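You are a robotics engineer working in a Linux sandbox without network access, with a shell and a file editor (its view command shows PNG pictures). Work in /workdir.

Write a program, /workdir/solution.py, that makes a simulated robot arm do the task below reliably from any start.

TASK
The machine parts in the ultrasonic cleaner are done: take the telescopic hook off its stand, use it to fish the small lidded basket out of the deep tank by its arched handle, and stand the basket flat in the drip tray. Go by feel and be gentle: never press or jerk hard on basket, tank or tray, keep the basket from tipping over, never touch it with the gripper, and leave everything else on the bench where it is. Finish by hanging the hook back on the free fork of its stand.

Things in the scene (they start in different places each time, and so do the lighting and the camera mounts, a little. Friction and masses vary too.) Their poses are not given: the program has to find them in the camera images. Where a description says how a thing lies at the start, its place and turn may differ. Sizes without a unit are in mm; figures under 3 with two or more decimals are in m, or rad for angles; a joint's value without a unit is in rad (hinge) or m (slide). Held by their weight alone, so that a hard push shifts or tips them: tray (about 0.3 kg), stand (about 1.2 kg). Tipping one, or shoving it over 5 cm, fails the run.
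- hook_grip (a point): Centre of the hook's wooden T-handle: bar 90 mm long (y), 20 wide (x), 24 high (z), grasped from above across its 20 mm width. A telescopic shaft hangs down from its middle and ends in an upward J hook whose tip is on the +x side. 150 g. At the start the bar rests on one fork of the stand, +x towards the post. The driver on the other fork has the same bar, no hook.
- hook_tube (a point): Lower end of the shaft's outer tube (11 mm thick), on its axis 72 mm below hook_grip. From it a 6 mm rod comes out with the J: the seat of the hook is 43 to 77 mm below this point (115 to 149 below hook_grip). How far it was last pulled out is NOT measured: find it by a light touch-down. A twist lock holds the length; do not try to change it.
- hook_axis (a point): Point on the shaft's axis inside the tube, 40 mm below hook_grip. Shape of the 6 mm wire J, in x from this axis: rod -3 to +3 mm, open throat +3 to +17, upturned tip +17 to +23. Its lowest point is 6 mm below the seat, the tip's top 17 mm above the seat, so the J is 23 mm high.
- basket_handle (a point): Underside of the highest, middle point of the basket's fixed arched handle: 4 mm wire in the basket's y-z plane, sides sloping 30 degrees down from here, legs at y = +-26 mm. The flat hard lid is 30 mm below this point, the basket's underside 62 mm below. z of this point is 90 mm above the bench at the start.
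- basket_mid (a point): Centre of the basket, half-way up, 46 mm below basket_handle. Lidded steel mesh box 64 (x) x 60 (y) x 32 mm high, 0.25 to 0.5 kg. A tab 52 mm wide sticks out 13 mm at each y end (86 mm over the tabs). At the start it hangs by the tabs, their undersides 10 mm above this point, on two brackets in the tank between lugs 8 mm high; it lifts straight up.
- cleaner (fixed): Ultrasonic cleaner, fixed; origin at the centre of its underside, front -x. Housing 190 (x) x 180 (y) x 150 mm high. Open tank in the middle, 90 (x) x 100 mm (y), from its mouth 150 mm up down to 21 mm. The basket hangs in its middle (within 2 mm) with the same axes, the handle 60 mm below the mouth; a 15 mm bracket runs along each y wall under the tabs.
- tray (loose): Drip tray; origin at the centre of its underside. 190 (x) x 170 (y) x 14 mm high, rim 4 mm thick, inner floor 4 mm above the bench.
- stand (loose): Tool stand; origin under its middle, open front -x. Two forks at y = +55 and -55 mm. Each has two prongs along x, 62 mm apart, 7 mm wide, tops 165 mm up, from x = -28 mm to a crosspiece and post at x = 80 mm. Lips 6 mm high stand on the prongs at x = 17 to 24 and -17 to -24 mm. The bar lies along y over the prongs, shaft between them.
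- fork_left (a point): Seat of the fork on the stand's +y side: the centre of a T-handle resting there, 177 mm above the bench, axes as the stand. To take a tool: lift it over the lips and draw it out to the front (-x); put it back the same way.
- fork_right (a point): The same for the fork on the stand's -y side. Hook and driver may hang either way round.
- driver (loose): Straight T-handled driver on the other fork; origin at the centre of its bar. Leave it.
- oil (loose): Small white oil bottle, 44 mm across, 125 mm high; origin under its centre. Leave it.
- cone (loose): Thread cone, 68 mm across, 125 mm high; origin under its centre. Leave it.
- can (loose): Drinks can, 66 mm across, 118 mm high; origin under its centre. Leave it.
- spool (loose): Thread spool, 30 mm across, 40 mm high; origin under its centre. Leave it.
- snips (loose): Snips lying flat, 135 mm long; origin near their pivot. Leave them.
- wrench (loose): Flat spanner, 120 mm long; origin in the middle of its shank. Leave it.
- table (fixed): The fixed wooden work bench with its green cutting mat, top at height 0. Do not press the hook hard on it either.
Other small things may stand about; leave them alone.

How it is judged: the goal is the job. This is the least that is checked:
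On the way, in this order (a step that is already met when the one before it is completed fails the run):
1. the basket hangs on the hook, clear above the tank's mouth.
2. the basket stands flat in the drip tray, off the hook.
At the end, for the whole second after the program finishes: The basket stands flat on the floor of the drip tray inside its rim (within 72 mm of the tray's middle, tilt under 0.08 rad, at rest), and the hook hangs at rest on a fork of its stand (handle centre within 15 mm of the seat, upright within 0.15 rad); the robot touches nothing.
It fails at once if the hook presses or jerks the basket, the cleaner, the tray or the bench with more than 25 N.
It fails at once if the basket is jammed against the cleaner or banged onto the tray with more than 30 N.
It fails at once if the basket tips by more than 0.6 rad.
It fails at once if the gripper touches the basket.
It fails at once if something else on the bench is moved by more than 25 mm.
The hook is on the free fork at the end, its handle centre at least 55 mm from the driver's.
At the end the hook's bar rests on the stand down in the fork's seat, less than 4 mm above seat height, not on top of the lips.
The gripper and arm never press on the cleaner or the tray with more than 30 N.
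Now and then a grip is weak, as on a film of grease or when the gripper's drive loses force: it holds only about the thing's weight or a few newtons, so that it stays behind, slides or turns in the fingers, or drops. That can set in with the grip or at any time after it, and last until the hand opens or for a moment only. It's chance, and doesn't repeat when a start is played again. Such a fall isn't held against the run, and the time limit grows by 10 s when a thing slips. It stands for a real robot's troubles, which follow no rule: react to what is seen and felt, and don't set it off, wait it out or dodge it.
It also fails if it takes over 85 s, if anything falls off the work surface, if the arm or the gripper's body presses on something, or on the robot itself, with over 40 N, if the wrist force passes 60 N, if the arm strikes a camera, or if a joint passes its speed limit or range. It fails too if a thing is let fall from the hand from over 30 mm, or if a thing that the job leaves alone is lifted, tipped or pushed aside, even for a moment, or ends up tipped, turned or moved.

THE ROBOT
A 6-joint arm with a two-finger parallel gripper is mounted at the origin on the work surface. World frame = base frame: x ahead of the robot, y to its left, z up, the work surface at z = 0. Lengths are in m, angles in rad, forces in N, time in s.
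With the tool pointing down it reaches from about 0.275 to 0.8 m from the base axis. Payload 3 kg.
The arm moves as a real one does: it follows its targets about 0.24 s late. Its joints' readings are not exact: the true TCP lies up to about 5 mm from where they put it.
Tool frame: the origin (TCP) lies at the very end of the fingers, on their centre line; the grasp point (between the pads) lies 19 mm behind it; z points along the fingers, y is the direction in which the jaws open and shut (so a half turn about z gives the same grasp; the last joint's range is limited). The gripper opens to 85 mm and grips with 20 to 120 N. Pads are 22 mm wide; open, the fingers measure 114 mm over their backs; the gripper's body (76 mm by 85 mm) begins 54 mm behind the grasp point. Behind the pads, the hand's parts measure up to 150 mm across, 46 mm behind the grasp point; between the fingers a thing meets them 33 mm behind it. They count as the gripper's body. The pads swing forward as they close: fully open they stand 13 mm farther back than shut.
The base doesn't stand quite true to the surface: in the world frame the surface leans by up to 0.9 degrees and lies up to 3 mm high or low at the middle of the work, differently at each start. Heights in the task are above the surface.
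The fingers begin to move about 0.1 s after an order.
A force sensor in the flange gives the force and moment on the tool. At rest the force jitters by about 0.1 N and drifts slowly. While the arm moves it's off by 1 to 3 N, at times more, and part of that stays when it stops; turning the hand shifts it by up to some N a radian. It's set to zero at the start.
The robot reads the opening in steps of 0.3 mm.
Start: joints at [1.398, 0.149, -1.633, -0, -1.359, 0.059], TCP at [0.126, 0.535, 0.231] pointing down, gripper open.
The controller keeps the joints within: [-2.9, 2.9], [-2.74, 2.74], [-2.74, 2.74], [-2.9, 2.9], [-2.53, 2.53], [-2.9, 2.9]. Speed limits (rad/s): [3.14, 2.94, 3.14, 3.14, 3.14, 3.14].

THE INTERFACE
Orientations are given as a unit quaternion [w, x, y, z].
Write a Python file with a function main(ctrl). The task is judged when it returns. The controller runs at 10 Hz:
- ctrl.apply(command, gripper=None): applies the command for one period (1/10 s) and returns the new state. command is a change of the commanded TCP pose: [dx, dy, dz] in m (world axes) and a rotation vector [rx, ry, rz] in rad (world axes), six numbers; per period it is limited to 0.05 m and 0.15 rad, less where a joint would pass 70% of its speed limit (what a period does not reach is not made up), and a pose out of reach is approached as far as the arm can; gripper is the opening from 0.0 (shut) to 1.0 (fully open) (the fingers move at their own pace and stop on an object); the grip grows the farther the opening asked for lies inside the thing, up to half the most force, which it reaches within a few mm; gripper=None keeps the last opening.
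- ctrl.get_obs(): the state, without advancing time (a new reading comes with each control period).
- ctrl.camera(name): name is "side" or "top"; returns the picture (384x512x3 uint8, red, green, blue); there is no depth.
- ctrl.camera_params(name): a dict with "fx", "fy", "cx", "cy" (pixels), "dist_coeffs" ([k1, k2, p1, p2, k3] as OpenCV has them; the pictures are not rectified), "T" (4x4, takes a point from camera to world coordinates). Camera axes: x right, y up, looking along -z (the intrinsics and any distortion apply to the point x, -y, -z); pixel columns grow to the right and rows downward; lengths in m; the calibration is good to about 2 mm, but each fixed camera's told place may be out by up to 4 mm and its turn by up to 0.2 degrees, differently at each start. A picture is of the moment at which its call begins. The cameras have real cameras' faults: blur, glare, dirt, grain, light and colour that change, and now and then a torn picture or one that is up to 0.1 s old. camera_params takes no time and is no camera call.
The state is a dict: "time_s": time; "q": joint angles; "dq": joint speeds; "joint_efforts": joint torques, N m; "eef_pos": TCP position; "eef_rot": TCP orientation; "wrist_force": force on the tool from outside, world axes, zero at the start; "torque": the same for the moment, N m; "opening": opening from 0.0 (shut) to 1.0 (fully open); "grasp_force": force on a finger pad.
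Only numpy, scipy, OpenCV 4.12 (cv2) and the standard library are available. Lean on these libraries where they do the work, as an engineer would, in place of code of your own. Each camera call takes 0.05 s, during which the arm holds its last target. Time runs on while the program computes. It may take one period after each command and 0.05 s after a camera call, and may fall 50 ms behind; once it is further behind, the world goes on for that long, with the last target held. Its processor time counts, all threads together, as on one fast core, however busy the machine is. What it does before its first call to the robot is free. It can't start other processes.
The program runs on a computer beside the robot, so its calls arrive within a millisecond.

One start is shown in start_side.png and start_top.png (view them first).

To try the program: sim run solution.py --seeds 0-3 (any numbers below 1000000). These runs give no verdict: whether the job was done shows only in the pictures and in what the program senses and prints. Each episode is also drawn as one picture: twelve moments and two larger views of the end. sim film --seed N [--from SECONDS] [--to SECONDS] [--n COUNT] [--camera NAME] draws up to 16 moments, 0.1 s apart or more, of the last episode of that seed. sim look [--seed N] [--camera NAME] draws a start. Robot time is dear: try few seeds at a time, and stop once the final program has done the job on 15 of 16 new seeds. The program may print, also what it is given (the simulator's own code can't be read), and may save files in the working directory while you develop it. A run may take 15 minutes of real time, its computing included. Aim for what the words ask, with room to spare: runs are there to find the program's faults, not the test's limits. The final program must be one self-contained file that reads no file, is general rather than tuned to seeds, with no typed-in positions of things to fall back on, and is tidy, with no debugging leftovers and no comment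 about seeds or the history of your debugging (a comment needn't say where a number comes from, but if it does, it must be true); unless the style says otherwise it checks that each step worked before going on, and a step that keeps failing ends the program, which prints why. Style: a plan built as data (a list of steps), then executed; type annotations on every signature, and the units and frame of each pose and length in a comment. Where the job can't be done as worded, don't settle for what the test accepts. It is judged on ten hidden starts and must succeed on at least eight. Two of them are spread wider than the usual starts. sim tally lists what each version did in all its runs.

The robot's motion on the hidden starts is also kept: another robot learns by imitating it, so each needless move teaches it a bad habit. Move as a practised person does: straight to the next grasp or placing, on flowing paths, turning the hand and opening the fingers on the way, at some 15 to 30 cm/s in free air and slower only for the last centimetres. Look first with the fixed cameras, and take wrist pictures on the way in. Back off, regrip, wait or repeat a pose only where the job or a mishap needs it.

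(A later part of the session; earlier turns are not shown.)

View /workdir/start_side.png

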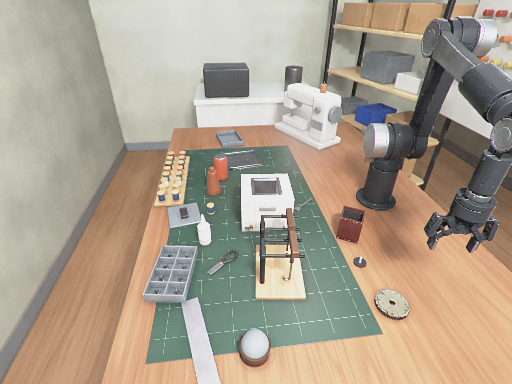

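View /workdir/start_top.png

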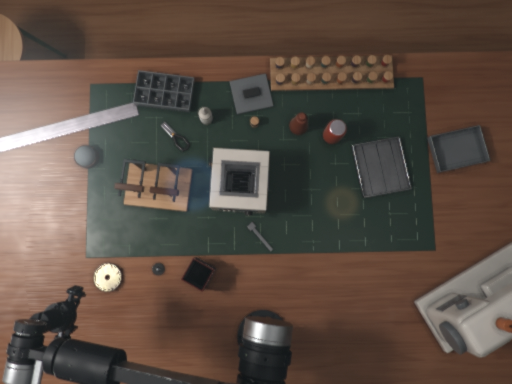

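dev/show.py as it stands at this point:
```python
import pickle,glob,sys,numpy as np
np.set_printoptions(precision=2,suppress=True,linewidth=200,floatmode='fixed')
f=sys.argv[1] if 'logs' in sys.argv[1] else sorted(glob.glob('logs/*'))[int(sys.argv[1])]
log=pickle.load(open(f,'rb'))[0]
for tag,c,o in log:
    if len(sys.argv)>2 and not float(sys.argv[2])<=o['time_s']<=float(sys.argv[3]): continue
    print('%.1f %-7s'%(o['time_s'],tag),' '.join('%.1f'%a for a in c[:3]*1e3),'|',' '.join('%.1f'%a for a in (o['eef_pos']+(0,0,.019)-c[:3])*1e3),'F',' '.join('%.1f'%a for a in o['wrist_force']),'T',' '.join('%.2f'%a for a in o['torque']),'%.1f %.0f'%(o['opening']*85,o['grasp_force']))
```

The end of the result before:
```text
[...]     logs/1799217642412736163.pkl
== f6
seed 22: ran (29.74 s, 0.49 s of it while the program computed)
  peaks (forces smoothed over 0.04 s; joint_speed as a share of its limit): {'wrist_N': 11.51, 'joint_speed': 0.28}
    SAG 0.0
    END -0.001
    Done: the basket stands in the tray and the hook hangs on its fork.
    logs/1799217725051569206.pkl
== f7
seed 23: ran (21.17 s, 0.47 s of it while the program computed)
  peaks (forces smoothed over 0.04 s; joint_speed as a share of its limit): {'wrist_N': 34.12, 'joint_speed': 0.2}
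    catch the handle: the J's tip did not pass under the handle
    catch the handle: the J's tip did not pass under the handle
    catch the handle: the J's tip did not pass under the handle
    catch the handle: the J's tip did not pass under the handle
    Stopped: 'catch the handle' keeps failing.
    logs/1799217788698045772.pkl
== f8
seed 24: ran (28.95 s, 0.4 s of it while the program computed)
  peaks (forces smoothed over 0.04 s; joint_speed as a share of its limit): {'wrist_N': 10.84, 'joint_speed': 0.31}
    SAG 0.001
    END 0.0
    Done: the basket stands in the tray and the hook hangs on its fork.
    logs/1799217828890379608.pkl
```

```bash
cd /workdir; echo F1; python3 dev/show.py logs/1799217308545251287.pkl 11 14.5 | cut -c1-150; echo F2; python3 dev/show.py logs/1799217355089608417.pkl 5 16 | awk 'NR%3==0 || NR>75'; echo F5; python3 dev/show.py logs/1799217642412736163.pkl 3.8 6.5;  python3 dev/show.py logs/1799217642412736163.pkl 28.5 33 | awk 'NR%2==0'; echo F7; python3 dev/show.py logs/1799217788698045772.pkl 6.8 14
```

```text
F1
11.0 catch_hand 461.9 -87.3 211.3 | -4.5 3.3 0.3 F 1.1 0.8 -0.8 T -0.02 0.02 0.03 19.0 59
11.1 catch_hand 463.1 -88.1 211.3 | -3.6 2.6 0.4 F 1.1 0.6 -1.0 T -0.03 0.01 0.05 19.0 59
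11.2 catch_hand 464.4 -88.9 211.3 | -3.1 2.3 0.5 F 0.6 0.8 -0.9 T -0.04 0.00 0.01 19.0 59
11.3 catch_hand 465.6 -89.6 211.3 | -3.0 2.2 0.5 F 0.5 0.1 -1.1 T -0.02 0.02 0.02 19.5 17
11.4 catch_hand 466.8 -90.4 211.3 | -2.9 2.2 0.5 F 0.8 -0.6 -1.5 T -0.00 0.03 0.01 19.5 17
11.5 catch_hand 468.0 -91.2 211.3 | -2.8 2.1 0.6 F 0.5 0.3 -1.3 T -0.02 0.01 0.03 19.5 17
11.6 catch_hand 469.3 -92.0 211.3 | -2.8 2.2 0.6 F 0.3 0.2 -1.6 T -0.01 0.03 0.03 19.8 6
11.7 catch_hand 470.5 -92.8 211.3 | -2.8 2.1 0.6 F 0.6 -0.2 -1.0 T -0.03 -0.01 0.01 19.8 6
11.8 catch_hand 471.7 -93.6 211.3 | -2.9 2.1 0.5 F 1.2 -0.2 -0.9 T 0.00 0.00 0.02 19.8 6
11.9 catch_hand 472.9 -94.4 211.3 | -2.9 2.1 0.5 F 0.5 0.9 -0.9 T 0.11 0.22 0.03 19.8 6
12.0 lift_baske 464.9 -89.2 211.3 | 6.2 -3.7 0.5 F 0.6 -0.0 -0.3 T 0.01 0.07 0.02 19.8 6
12.2 lift_baske 464.9 -89.2 214.2 | 6.0 -3.7 -2.3 F 1.0 0.2 -0.6 T -0.03 -0.02 0.02 19.8 6
12.3 lift_baske 464.9 -89.2 218.9 | 4.0 -3.4 -6.4 F 0.5 0.6 -0.8 T -0.03 0.04 0.02 19.8 6
12.4 lift_baske 464.9 -89.2 223.6 | 3.5 -3.4 -8.6 F 1.2 0.2 -1.6 T -0.02 -0.01 0.03 19.8 6
12.5 lift_baske 464.9 -89.2 227.0 | 1.2 -2.3 -9.0 F 1.1 0.9 -1.0 T -0.03 0.04 0.05 19.8 6
12.6 lift_baske 464.9 -89.2 229.8 | -1.5 -1.0 -9.7 F 0.9 0.1 -0.4 T -0.01 0.03 0.03 19.8 6
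12.7 lift_baske 464.9 -89.2 232.7 | -2.1 -0.1 -9.4 F 0.5 -0.4 -1.3 T -0.00 0.03 0.01 19.8 7
12.8 lift_baske 464.9 -89.2 235.5 | -1.0 0.1 -7.7 F 1.1 -0.0 -1.0 T -0.02 0.02 0.04 19.8 7
12.9 lift_baske 464.9 -89.2 238.3 | -0.4 0.2 -6.7 F 1.4 -0.6 -3.7 T -0.27 0.02 0.02 19.8 7
13.0 lift_baske 464.9 -89.2 241.1 | -0.5 0.4 -6.7 F 0.7 0.3 -4.8 T -0.01 0.03 0.01 19.8 7
13.1 lift_baske 464.9 -89.2 243.9 | -0.4 0.4 -6.6 F 0.7 -0.1 -4.7 T 0.06 0.04 0.01 19.8 7
13.2 lift_baske 464.9 -89.2 246.8 | -0.2 0.4 -6.3 F 0.7 -0.0 -3.9 T -0.01 0.06 0.02 19.8 7
13.3 lift_baske 464.9 -89.2 249.6 | -0.1 0.4 -6.1 F 0.7 0.1 -4.8 T 0.00 0.05 0.03 19.8 7
13.4 lift_baske 464.9 -89.2 251.5 | -0.0 0.4 -5.1 F 0.8 -0.0 -5.0 T 0.06 0.05 0.02 19.8 7
13.5 stand_bask 464.9 -89.2 255.3 | 0.1 0.4 -5.1 F 0.7 0.9 -4.7 T 0.01 0.04 0.02 19.8 7
13.6 stand_bask 464.9 -89.2 264.6 | -0.1 0.4 -12.3 F 0.4 -0.3 -5.9 T 0.04 0.08 0.02 19.8 7
13.7 stand_bask 464.9 -89.2 276.4 | -0.2 0.4 -19.5 F 0.6 0.2 -5.2 T 0.02 0.06 0.02 19.8 7
13.8 stand_bask 464.9 -89.2 288.1 | -0.1 0.4 -23.2 F 0.8 0.7 -5.6 T 0.04 0.07 0.04 19.8 7
13.9 stand_bask 464.9 -89.2 299.9 | 0.2 0.4 -24.6 F 0.3 0.4 -5.4 T 0.04 0.05 0.01 19.8 7
14.0 stand_bask 464.9 -89.2 311.6 | 0.3 0.3 -25.2 F 0.9 0.3 -4.6 T 0.01 0.05 0.03 19.8 7
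14.1 stand_bask 464.9 -89.2 323.3 | 0.4 0.3 -25.5 F 1.0 -0.3 -5.3 T 0.03 0.05 0.03 19.8 7
14.2 stand_bask 464.9 -89.2 335.1 | 0.4 0.3 -25.7 F 0.4 0.8 -4.4 T 0.01 0.03 0.02 19.8 7
14.3 stand_bask 464.9 -89.2 346.8 | 0.3 0.3 -25.9 F 0.6 0.0 -5.4 T 0.06 0.07 0.02 19.8 7
14.4 stand_bask 464.9 -89.2 358.6 | 0.3 0.3 -25.9 F 0.6 0.4 -4.5 T 0.04 0.05 0.02 19.8 7
F2
5.2 touch_lid 470.8 224.3 367.1 | -24.5 57.4 2.4 F 0.8 -1.0 -1.8 T 0.02 -0.00 0.03 19.0 58
5.5 touch_lid 506.4 150.1 367.1 | -24.7 59.5 5.3 F -0.1 0.7 -1.9 T 0.01 -0.01 0.00 19.8 19
5.8 touch_lid 519.8 122.1 367.1 | -14.7 30.1 5.3 F -0.8 -0.2 -1.4 T -0.01 0.02 -0.00 19.8 7
6.1 touch_lid 549.3 60.6 360.7 | -20.6 45.0 8.5 F -0.0 0.4 -0.9 T 0.01 0.01 -0.00 19.8 6
6.4 touch_lid 555.2 48.4 324.8 | -4.2 10.8 31.6 F -0.3 -0.4 -0.3 T -0.04 -0.16 -0.01 19.8 2
6.7 touch_lid 555.2 48.4 293.6 | 0.0 1.4 24.3 F 0.5 0.1 1.0 T -0.01 0.02 -0.00 19.8 0
7.0 touch_lid 555.2 48.4 266.6 | 0.3 0.6 21.5 F -1.0 -0.3 0.1 T -0.00 0.01 0.01 19.5 0
7.3 touch_lid 555.2 48.4 250.8 | 0.1 0.3 10.8 F -0.1 -0.9 -0.3 T -0.01 0.02 -0.00 19.5 0
7.6 touch_lid 555.2 48.4 248.4 | 0.1 0.3 3.2 F 0.7 0.2 0.1 T -0.01 -0.01 0.01 19.3 0
7.9 touch_lid 555.2 48.4 246.0 | 0.1 0.3 2.5 F 0.2 -0.2 0.8 T -0.01 0.02 -0.00 19.0 0
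8.2 touch_lid 555.2 48.4 243.6 | 0.1 0.3 2.4 F -0.1 0.3 0.3 T -0.01 0.02 -0.02 19.0 0
8.5 touch_lid 555.2 48.4 241.2 | 0.1 0.3 2.4 F 0.6 0.0 0.6 T -0.01 0.02 -0.00 18.8 0
8.8 touch_lid 555.2 48.4 238.8 | 0.1 0.3 2.4 F 0.6 -0.2 0.1 T -0.01 0.01 0.01 18.5 0
9.1 touch_lid 555.2 48.4 236.4 | 0.0 0.3 2.3 F 0.5 -0.5 0.5 T -0.01 -0.01 0.03 18.3 0
9.4 touch_lid 555.2 48.4 234.0 | 0.1 0.3 2.4 F 0.1 -0.2 0.5 T -0.02 0.03 0.00 18.3 0
9.7 touch_lid 555.2 48.4 231.6 | 0.0 0.3 2.4 F -0.3 -0.0 0.7 T -0.02 0.03 0.01 18.0 0
10.0 touch_lid 555.2 48.4 229.2 | 0.0 0.3 2.3 F 0.3 -0.1 0.7 T -0.00 0.02 0.01 17.8 0
10.3 touch_lid 555.2 48.4 226.8 | 0.0 0.3 2.4 F -0.2 0.1 0.4 T -0.01 0.02 -0.00 17.5 0
10.6 touch_lid 555.2 48.4 224.4 | 0.1 0.3 2.3 F 0.4 0.6 0.3 T 0.00 0.01 -0.02 17.5 0
10.9 touch_lid 555.2 48.4 222.0 | 0.1 0.3 2.3 F 0.4 0.7 0.7 T -0.02 0.02 -0.01 17.3 0
11.2 touch_lid 555.2 48.4 219.6 | 0.0 0.3 2.3 F 0.3 -0.3 0.4 T 0.01 0.02 0.00 17.3 0
11.5 touch_lid 555.2 48.4 217.2 | 0.0 0.3 2.3 F 0.1 -0.1 0.3 T -0.00 0.01 -0.00 17.0 0
11.8 touch_lid 555.2 48.4 214.8 | 0.0 0.3 2.4 F -0.1 -0.2 0.3 T -0.02 0.02 0.02 16.8 0
12.1 touch_lid 555.2 48.4 212.4 | 0.1 0.2 2.3 F -0.1 -0.0 0.3 T -0.01 0.02 0.00 16.5 0
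12.4 touch_lid 555.2 48.4 210.0 | 0.0 0.3 2.3 F -0.2 0.1 0.5 T 0.01 0.03 -0.01 16.5 0
12.5 touch_lid 555.2 48.4 209.2 | 0.0 0.3 2.3 F -0.3 0.2 0.4 T -0.01 0.04 -0.01 16.2 0
12.6 touch_lid 555.2 48.4 208.4 | 0.0 0.3 2.4 F -0.2 0.4 -0.2 T 0.00 0.01 -0.01 16.2 0
12.7 touch_lid 555.2 48.4 207.6 | 0.0 0.3 2.4 F 0.1 0.0 -0.2 T -0.01 -0.00 -0.01 16.2 0
12.8 touch_lid 555.2 48.4 206.8 | 0.1 0.3 2.5 F -0.3 0.1 2.6 T 0.08 0.07 0.02 16.2 1
12.9 touch_lid 555.3 48.6 209.3 | 0.1 0.1 -0.4 F -0.5 0.2 5.5 T 0.13 0.23 0.02 16.0 2
13.0 touch_lid 555.3 48.6 209.3 | 0.1 0.0 -0.7 F 0.3 -0.4 0.3 T -0.01 0.02 0.01 25.9 0
13.1 touch_lid 555.3 48.6 209.3 | 0.1 0.1 -0.8 F -0.5 -1.3 2.1 T -0.14 0.17 0.02 12.7 1
13.2 touch_lid 555.3 48.6 209.3 | 0.1 0.0 -0.7 F -0.8 -1.2 2.5 T -0.12 0.22 0.03 0.5 7
13.3 touch_lid 555.3 48.6 209.3 | 0.1 0.0 -0.7 F -0.6 -0.9 1.8 T -0.11 0.17 0.03 0.3 6
13.4 touch_lid 555.3 48.6 209.3 | 0.1 0.0 -0.7 F -1.0 -1.2 1.7 T -0.09 0.17 0.05 0.3 5
13.5 touch_lid 555.3 48.6 209.3 | 0.1 0.0 -0.7 F -0.8 -1.1 1.9 T -0.11 0.19 0.03 0.3 5
13.6 touch_lid 555.3 48.6 209.3 | 0.1 -0.0 -0.7 F -0.5 -1.3 1.8 T -0.10 0.18 0.03 0.3 5
13.7 touch_lid 555.3 48.6 209.3 | -0.4 -0.0 -0.7 F -0.6 -0.8 0.4 T -0.07 0.08 0.02 0.0 4
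13.8 touch_lid 554.9 48.6 208.6 | -0.2 0.0 -0.0 F -0.3 -0.7 0.1 T -0.07 0.09 0.01 0.0 4
13.9 touch_lid 554.9 48.6 208.6 | -0.1 0.0 -0.0 F 0.3 -0.3 0.2 T 0.01 0.00 -0.00 13.5 0
14.0 touch_lid 554.9 48.6 208.6 | -0.1 0.0 0.0 F 0.4 -0.7 0.1 T -0.00 -0.00 0.01 1.8 0
14.1 touch_lid 554.9 48.6 208.6 | -0.1 0.0 -0.0 F 0.2 -0.5 0.4 T -0.00 0.01 0.02 0.0 0
14.2 touch_lid 554.9 48.6 208.6 | -0.1 -0.0 0.0 F 0.2 -0.5 0.4 T -0.01 0.00 0.01 0.0 0
14.3 touch_lid 554.9 48.6 208.6 | -0.1 -0.0 -0.0 F 0.3 -0.6 0.2 T -0.00 0.01 0.02 0.0 0
14.4 touch_lid 554.9 48.6 208.6 | -0.1 0.0 -0.0 F 0.4 -0.4 0.1 T -0.02 0.01 0.03 0.0 0
14.5 touch_lid 554.9 48.6 208.6 | -0.1 0.0 -0.0 F 0.3 -0.4 0.1 T 0.00 0.01 0.02 0.0 0
14.6 touch_lid 554.9 48.6 208.6 | -0.2 0.0 -0.0 F 0.3 -0.6 0.1 T -0.02 -0.00 0.01 0.0 0
F5
3.9 grasp_hook 527.9 257.7 177.0 | 0.2 0.4 1.2 F -0.1 0.6 0.3 T -0.02 -0.00 -0.01 26.9 0
4.0 grasp_hook 527.9 257.7 177.0 | 0.4 0.5 1.3 F 1.4 1.7 8.3 T 0.14 -0.20 -0.02 19.0 59
4.1 touch_lid 527.9 257.7 180.4 | 0.4 0.5 -2.2 F 1.7 1.8 8.7 T 0.19 -0.19 -0.03 19.0 59
4.2 touch_lid 527.9 257.7 190.5 | 0.4 0.4 -12.2 F 1.3 2.1 8.7 T 0.20 -0.20 -0.03 19.0 59
4.3 touch_lid 527.9 257.7 202.4 | 0.1 0.3 -24.1 F 2.3 1.2 6.6 T 0.17 -0.29 0.02 19.0 59
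4.4 touch_lid 527.9 257.7 214.3 | -3.0 -1.4 -33.3 F 0.4 0.9 -2.0 T -0.04 0.07 0.01 19.5 18
4.5 mend_touch 527.9 257.7 211.5 | -2.3 -1.0 -18.4 F 0.6 -0.9 -2.1 T 0.01 0.02 0.02 19.8 17
4.6 mend_touch 527.9 257.7 203.1 | -0.1 0.2 1.4 F 0.4 0.7 -0.3 T 0.02 -0.01 0.00 19.8 4
4.7 mend_touch 527.9 257.7 190.8 | 0.4 0.4 16.2 F -0.0 0.6 -1.3 T 0.01 -0.02 -0.03 19.8 4
4.8 mend_touch 527.9 257.7 183.0 | 1.2 0.9 23.8 F -0.0 0.8 -0.7 T 0.01 0.00 -0.02 19.8 4
4.9 mend_touch 527.9 257.7 180.3 | 2.6 1.8 21.0 F 0.4 1.4 -0.8 T 0.00 -0.00 0.01 19.8 4
5.0 mend_touch 527.9 257.7 178.5 | 1.2 0.9 13.4 F 0.4 1.1 -1.2 T -0.03 0.03 -0.00 19.8 4
5.1 mend_touch 527.9 257.7 177.0 | 0.4 0.5 8.2 F 0.7 0.6 -1.3 T -0.02 0.04 0.02 19.8 4
5.2 mend_touch 528.2 258.1 187.2 | -0.1 -0.0 -5.6 F 0.7 0.5 -1.5 T -0.03 0.02 0.02 19.8 4
5.3 mend_touch 528.2 258.1 187.2 | -0.1 -0.0 -5.9 F 0.1 0.4 0.8 T -0.04 0.02 0.00 33.0 0
5.4 grasp_hook 528.2 258.0 184.9 | -0.4 -0.1 -3.7 F 0.7 0.3 1.1 T -0.03 0.02 0.01 48.0 0
5.5 grasp_hook 528.0 257.8 179.2 | -1.4 -0.6 2.0 F 0.0 0.6 0.3 T -0.03 0.02 -0.00 55.1 0
5.6 grasp_hook 527.9 257.7 177.0 | -1.4 -0.5 4.2 F 0.3 0.8 0.5 T -0.03 0.01 0.00 55.1 0
5.7 grasp_hook 527.9 257.7 177.0 | -1.3 -0.5 4.3 F 0.1 1.1 0.2 T -0.04 0.01 -0.02 55.1 0
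5.8 grasp_hook 527.9 257.7 177.0 | 0.4 0.4 4.2 F 1.0 0.1 -0.5 T -0.00 -0.00 0.01 41.9 0
5.9 grasp_hook 527.9 257.7 177.0 | 1.2 0.9 4.2 F 0.3 0.1 -0.2 T -0.00 0.00 0.00 26.9 0
6.0 grasp_hook 527.9 257.7 177.0 | 1.4 1.0 4.3 F -0.3 0.4 12.2 T 0.03 0.11 -0.01 19.0 61
6.1 touch_lid 527.9 257.7 180.4 | 1.4 1.0 0.8 F -0.4 0.2 14.7 T 0.02 0.16 -0.00 19.0 61
6.2 touch_lid 527.9 257.7 190.5 | 1.4 1.0 -9.1 F -0.6 0.3 14.5 T 0.02 0.16 -0.01 19.0 61
6.3 touch_lid 527.9 257.7 202.4 | 1.3 1.0 -21.0 F 0.6 0.3 1.3 T 0.07 -0.15 -0.00 19.0 59
6.4 touch_lid 527.9 257.7 214.3 | -1.2 -0.4 -30.2 F 0.3 0.5 -3.4 T 0.02 0.03 -0.00 19.0 59
6.5 touch_lid 526.9 257.7 228.2 | -0.3 -0.4 -33.4 F 0.5 0.0 -2.2 T 0.02 -0.00 -0.01 19.0 59
28.7 hang_hook 524.4 258.1 184.5 | -1.3 -0.6 2.4 F 0.6 -0.6 -1.3 T 0.01 0.00 0.03 19.0 59
28.9 hang_hook 529.7 258.0 184.5 | -6.4 -0.4 2.4 F 0.1 -0.6 -2.2 T -0.00 0.04 0.03 19.0 59
29.1 hang_hook 535.5 257.9 184.5 | -7.1 2.6 4.2 F 0.4 0.2 -1.1 T 0.01 0.01 0.01 19.0 59
29.3 hang_hook 535.8 257.9 183.0 | -3.1 3.8 2.5 F 0.1 0.3 -1.2 T 0.01 0.00 -0.00 19.0 59
29.5 hang_hook 535.8 257.9 181.4 | -1.3 1.4 2.3 F 0.9 0.4 -1.3 T -0.01 0.02 0.02 19.0 59
29.7 hang_hook 535.8 257.9 179.8 | 0.1 0.7 2.7 F 0.5 0.4 -1.5 T -0.00 0.05 -0.00 19.0 59
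29.9 hang_hook 535.8 257.9 178.2 | 0.6 0.8 3.4 F -2.5 0.5 -0.7 T -0.04 0.43 0.05 19.0 59
30.1 hang_hook 536.8 258.8 191.3 | 0.0 0.0 -10.0 F -4.3 0.1 7.4 T -0.14 0.84 0.02 19.0 60
30.3 hang_hook 536.8 258.8 192.3 | 0.1 0.1 -8.6 F 0.2 0.7 -1.4 T 0.01 0.02 -0.01 19.0 59
30.5 hang_hook 536.8 258.8 184.3 | 0.2 0.1 2.4 F -0.2 0.4 -1.4 T 0.00 0.00 -0.02 19.0 59
30.7 hang_hook 531.5 258.0 184.3 | 5.7 1.0 2.6 F -0.7 -0.3 -1.4 T 0.01 0.11 -0.00 19.0 59
30.9 hang_hook 529.8 257.8 183.3 | 4.0 -0.5 2.5 F 0.1 0.0 -1.4 T -0.01 0.03 0.01 19.0 59
31.1 hang_hook 529.8 257.8 181.7 | 1.9 -1.7 2.8 F 0.9 0.1 -0.8 T -0.03 0.04 0.02 19.0 59
31.3 hang_hook 529.8 257.8 180.1 | 1.0 -1.1 2.8 F 0.3 0.3 -1.5 T -0.02 0.02 0.00 19.0 59
31.5 hang_hook 529.8 257.8 178.5 | 0.5 0.1 3.4 F -0.3 1.1 -1.9 T 0.01 0.01 -0.03 19.0 59
31.7 hang_hook 529.8 257.8 176.9 | 0.4 0.5 4.5 F -1.0 -1.0 4.5 T -0.14 0.23 -0.01 19.0 60
31.9 hang_hook 530.2 258.2 183.4 | 0.5 0.4 -2.0 F 0.1 0.3 1.0 T -0.02 0.01 -0.00 32.2 0
32.1 withdraw 530.2 258.2 196.3 | -1.3 -0.4 -15.0 F 0.3 0.5 -0.2 T -0.02 -0.00 0.01 55.1 0
32.3 withdraw 530.2 258.2 224.9 | -1.7 -0.6 -32.9 F 0.1 -0.0 -1.4 T -0.00 0.00 0.01 55.1 0
32.5 withdraw 530.2 258.2 248.7 | 0.0 0.4 -27.6 F -0.1 0.2 -0.4 T -0.00 0.00 -0.02 55.1 0
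F7
6.9 touch_lid 496.8 -31.4 350.2 | 3.2 39.7 18.0 F -0.3 -0.0 -1.8 T -0.07 -0.00 0.01 19.0 59
7.0 touch_lid 496.6 -34.4 338.2 | 1.9 24.6 25.3 F 0.1 -1.0 -1.0 T -0.06 -0.01 0.01 19.0 59
7.1 touch_lid 496.6 -34.4 323.3 | 1.3 12.6 31.5 F 0.3 -0.5 -0.8 T -0.05 0.02 0.01 19.0 59
7.2 touch_lid 496.6 -34.4 311.2 | 0.7 6.0 31.4 F 0.5 -0.5 -0.6 T -0.03 0.01 0.01 19.0 59
7.3 touch_lid 496.6 -34.4 302.3 | 0.1 2.9 27.8 F 0.5 -0.8 -1.0 T 0.00 0.03 0.03 19.0 59
7.4 touch_lid 496.6 -34.4 293.4 | -0.0 1.6 26.2 F 0.1 -0.5 -0.7 T -0.02 0.05 0.03 19.0 59
7.5 touch_lid 496.6 -34.4 284.5 | 0.1 1.0 24.8 F 0.5 -0.2 -1.3 T 0.00 0.01 0.02 19.0 59
7.6 touch_lid 496.6 -34.4 275.5 | 0.2 0.7 23.0 F 0.4 -0.4 -1.7 T 0.02 0.02 0.04 19.0 59
7.7 touch_lid 496.6 -34.4 266.6 | 0.2 0.5 21.8 F 0.4 -0.4 -0.4 T 0.02 0.02 0.01 19.0 59
7.8 touch_lid 496.6 -34.4 257.7 | 0.2 0.4 21.3 F -0.3 -0.5 -1.9 T 0.00 0.01 0.03 19.0 59
7.9 touch_lid 496.6 -34.4 248.8 | 0.2 0.4 21.0 F -0.9 -0.7 -1.3 T 0.00 0.02 0.01 19.0 59
8.0 touch_lid 496.6 -34.4 239.8 | 0.9 0.2 21.2 F 1.5 -1.4 -1.4 T -0.24 -0.47 0.03 19.0 59
8.1 touch_lid 496.6 -34.4 230.9 | 0.8 0.2 21.2 F 3.0 -2.4 -1.2 T -0.42 -0.80 0.02 19.0 59
8.2 touch_lid 496.6 -34.4 224.3 | 0.8 0.2 18.9 F 3.5 -2.3 -0.5 T -0.50 -0.98 0.03 19.0 59
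8.3 touch_lid 496.6 -34.4 222.1 | 0.8 0.1 12.7 F 5.0 -3.5 -0.1 T -0.62 -1.20 0.04 19.0 59
8.4 touch_lid 496.6 -34.4 221.3 | 0.8 0.1 7.4 F 5.3 -3.2 -0.3 T -0.70 -1.38 0.01 19.0 59
8.5 touch_lid 496.6 -34.4 220.5 | 0.8 0.1 4.6 F 5.5 -2.9 -0.2 T -0.70 -1.37 0.02 19.0 59
8.6 touch_lid 496.6 -34.4 219.7 | 1.1 0.1 4.9 F 1.9 -2.2 15.5 T -0.51 -0.34 0.00 19.0 61
8.7 touch_lid 497.7 -34.3 234.6 | 0.2 0.0 -10.2 F 0.0 -1.6 21.5 T -0.44 0.06 0.00 19.0 62
8.8 touch_lid 497.7 -34.3 235.6 | 0.1 0.0 -11.1 F 1.6 -2.2 20.2 T -0.52 -0.30 -0.01 19.0 62
8.9 touch_lid 497.7 -34.3 235.6 | -0.4 0.0 -10.4 F 6.7 -3.2 -3.6 T -0.86 -1.83 0.02 19.0 59
9.0 touch_lid 497.7 -34.3 225.6 | -0.5 -0.0 1.2 F 7.2 -4.7 -3.2 T -0.98 -1.91 0.02 19.0 59
9.1 touch_lid 497.7 -34.3 225.6 | -0.4 0.0 1.3 F 6.7 -4.1 -2.7 T -0.95 -1.82 0.02 19.0 59
9.2 catch_hand 498.5 -34.9 225.6 | -1.3 0.5 1.3 F 6.8 -4.0 -2.7 T -0.95 -1.83 0.01 19.0 59
9.3 catch_hand 499.5 -35.5 225.6 | -1.8 1.2 0.9 F 4.3 -2.8 -0.6 T -0.62 -1.11 0.03 19.0 59
9.4 mend_catch 498.2 -35.0 227.3 | -0.5 0.7 -1.9 F 4.0 -2.6 -0.3 T -0.58 -1.16 0.03 19.0 59
9.5 mend_catch 496.9 -34.5 229.7 | 0.8 -0.2 -4.6 F 3.7 -1.7 -1.3 T -0.37 -1.06 0.02 19.0 59
9.6 mend_catch 496.6 -34.4 232.4 | 1.0 -0.4 -7.4 F 3.5 -2.0 -1.2 T -0.36 -1.03 0.03 19.0 59
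9.7 mend_catch 496.6 -34.4 234.6 | 0.7 -0.4 -9.6 F 6.2 -2.5 -1.6 T -0.59 -1.69 0.02 19.0 59
9.8 touch_lid 498.5 -33.2 234.6 | -1.5 -1.7 -8.4 F 7.7 -4.2 -3.4 T -1.02 -2.03 0.03 19.0 59
9.9 touch_lid 501.0 -31.5 234.6 | -3.8 -3.3 -6.5 F 6.2 -3.9 -2.9 T -0.88 -1.66 0.05 19.0 59
10.0 touch_lid 503.3 -30.0 234.6 | -5.5 -4.8 -4.5 F 2.7 -2.0 -2.7 T -0.46 -0.86 0.02 19.0 59
10.1 touch_lid 503.3 -30.0 229.9 | -4.6 -4.8 2.9 F 0.6 -0.2 -2.1 T -0.02 -0.00 -0.02 19.0 59
10.2 touch_lid 503.3 -30.0 223.3 | -3.0 -3.8 10.6 F 0.8 -0.5 -1.1 T -0.01 -0.02 0.01 19.0 59
10.3 touch_lid 503.3 -30.0 222.0 | -2.4 -2.3 9.4 F 0.1 -0.9 -1.5 T -0.01 0.02 0.01 19.0 59
10.4 touch_lid 503.3 -30.0 221.2 | 0.8 -1.1 7.7 F -0.4 -0.6 -1.3 T 0.02 0.02 0.03 19.0 59
10.5 touch_lid 503.3 -30.0 220.4 | 2.0 -0.4 6.7 F 0.9 -0.1 -1.2 T -0.00 -0.01 0.00 19.0 59
10.6 touch_lid 503.3 -30.0 219.6 | 1.2 0.0 4.8 F 0.1 -1.0 -1.0 T 0.01 0.02 0.03 19.0 59
10.7 touch_lid 503.3 -30.0 218.9 | 0.6 0.2 3.5 F -0.3 -0.5 -0.6 T -0.00 0.02 0.02 19.0 59
10.8 touch_lid 503.3 -30.0 218.1 | 0.4 0.3 3.0 F -0.6 -0.7 -1.2 T -0.00 0.00 0.02 19.0 59
10.9 touch_lid 503.3 -30.0 217.3 | 0.3 0.3 2.8 F 0.2 -1.3 -1.4 T 0.00 0.01 0.03 19.0 59
11.0 touch_lid 503.3 -30.0 216.5 | 0.2 0.3 2.6 F 0.6 -0.5 -1.6 T 0.00 -0.00 0.01 19.0 59
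11.1 touch_lid 503.3 -30.0 215.7 | 0.1 0.3 2.5 F 0.2 -0.9 -1.4 T -0.01 0.00 0.03 19.0 59
11.2 touch_lid 503.3 -30.0 214.9 | 0.1 0.3 2.4 F 0.3 -1.1 -1.1 T 0.01 0.00 0.03 19.0 59
11.3 touch_lid 503.3 -30.0 214.1 | 0.1 0.3 2.4 F -0.1 -0.5 -0.3 T 0.02 0.02 0.02 19.0 59
11.4 touch_lid 503.3 -30.0 213.3 | 0.1 0.3 2.4 F 0.2 -0.8 -0.6 T -0.01 -0.01 0.02 19.0 59
11.5 touch_lid 503.3 -30.0 212.5 | 0.1 0.3 2.4 F 0.5 -0.7 -1.2 T -0.01 -0.04 0.02 19.0 59
11.6 touch_lid 503.3 -30.0 211.7 | 0.1 0.4 2.4 F 0.4 -1.0 -0.6 T -0.03 -0.02 0.03 19.0 59
11.7 touch_lid 503.3 -30.0 210.9 | 0.1 0.3 2.4 F 0.6 -1.0 -0.9 T -0.02 -0.06 0.02 19.0 59
11.8 touch_lid 503.3 -30.0 210.1 | 0.1 0.3 2.3 F 0.8 -1.0 -0.9 T -0.03 -0.07 0.02 19.0 59
11.9 touch_lid 503.3 -30.0 209.4 | 0.1 0.3 2.4 F 0.9 -0.7 -0.6 T -0.04 -0.08 0.02 19.0 59
12.0 touch_lid 503.3 -30.0 208.6 | 0.1 0.3 2.4 F 0.8 -0.8 -0.3 T -0.04 -0.09 0.02 19.0 59
12.1 touch_lid 503.3 -30.0 207.8 | 0.1 0.3 2.3 F 0.9 -0.6 -0.9 T -0.07 -0.11 0.01 19.0 59
12.2 touch_lid 503.3 -30.0 207.0 | 0.1 0.3 2.4 F 0.4 -0.5 -1.0 T -0.07 -0.15 0.01 19.0 59
12.3 touch_lid 503.3 -30.0 206.2 | 0.1 0.3 2.4 F 0.4 -0.9 -0.9 T -0.09 -0.19 0.03 19.0 59
12.4 touch_lid 503.3 -30.0 205.4 | 0.1 0.3 2.4 F 0.6 -0.8 -1.1 T -0.09 -0.20 0.01 19.0 59
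12.5 touch_lid 503.3 -30.0 204.6 | 0.1 0.3 2.3 F 1.3 -1.2 -1.0 T -0.12 -0.21 0.01 19.0 59
12.6 touch_lid 503.3 -30.0 203.8 | 0.2 0.3 2.4 F 1.5 -0.9 -1.1 T -0.13 -0.24 0.01 19.0 59
12.7 touch_lid 503.3 -30.0 203.0 | 0.1 0.3 2.4 F 1.5 -1.2 -1.3 T -0.12 -0.27 0.00 19.0 59
12.8 touch_lid 503.3 -30.0 202.2 | 0.2 0.3 2.4 F 1.5 -1.1 -0.9 T -0.14 -0.29 0.00 19.0 59
12.9 touch_lid 503.3 -30.0 201.4 | 0.2 0.3 2.4 F 1.6 -1.1 -1.4 T -0.15 -0.31 0.01 19.0 59
13.0 touch_lid 503.3 -30.0 200.6 | 0.1 0.3 2.4 F 1.3 -1.0 -1.3 T -0.18 -0.33 -0.00 19.0 59
13.1 touch_lid 503.3 -30.0 199.8 | 0.1 0.3 2.4 F 1.5 -1.0 -1.3 T -0.19 -0.36 0.02 19.0 59
13.2 touch_lid 503.3 -30.0 199.1 | 0.1 0.3 2.4 F 1.4 -0.8 -0.9 T -0.19 -0.37 -0.00 19.0 59
13.3 touch_lid 503.3 -30.0 198.3 | 0.1 0.3 2.4 F 1.8 -1.2 -0.7 T -0.20 -0.39 0.02 19.0 59
13.4 touch_lid 503.3 -30.0 197.5 | 0.1 0.3 2.4 F 1.6 -1.3 -0.4 T -0.20 -0.42 0.02 19.0 59
13.5 touch_lid 503.3 -30.0 196.7 | 0.1 0.3 2.4 F 1.3 -2.2 -1.0 T -0.22 -0.45 0.05 19.0 59
13.6 touch_lid 503.3 -30.0 195.9 | 0.1 0.3 2.4 F 1.8 -2.0 -0.9 T -0.23 -0.46 0.04 19.0 59
13.7 touch_lid 503.3 -30.0 195.1 | 0.1 0.3 2.4 F 1.9 -1.9 -1.1 T -0.24 -0.49 0.03 19.0 59
13.8 touch_lid 503.3 -30.0 194.3 | 0.1 0.3 2.4 F 2.2 -2.0 -1.4 T -0.25 -0.52 0.03 19.0 59
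13.9 touch_lid 503.3 -30.0 193.5 | 0.1 0.3 2.4 F 2.5 -2.9 -0.5 T -0.27 -0.54 0.04 19.0 59
14.0 touch_lid 503.3 -30.0 192.7 | 0.2 0.3 2.4 F 2.1 -2.4 -0.9 T -0.28 -0.58 0.06 19.0 59
```

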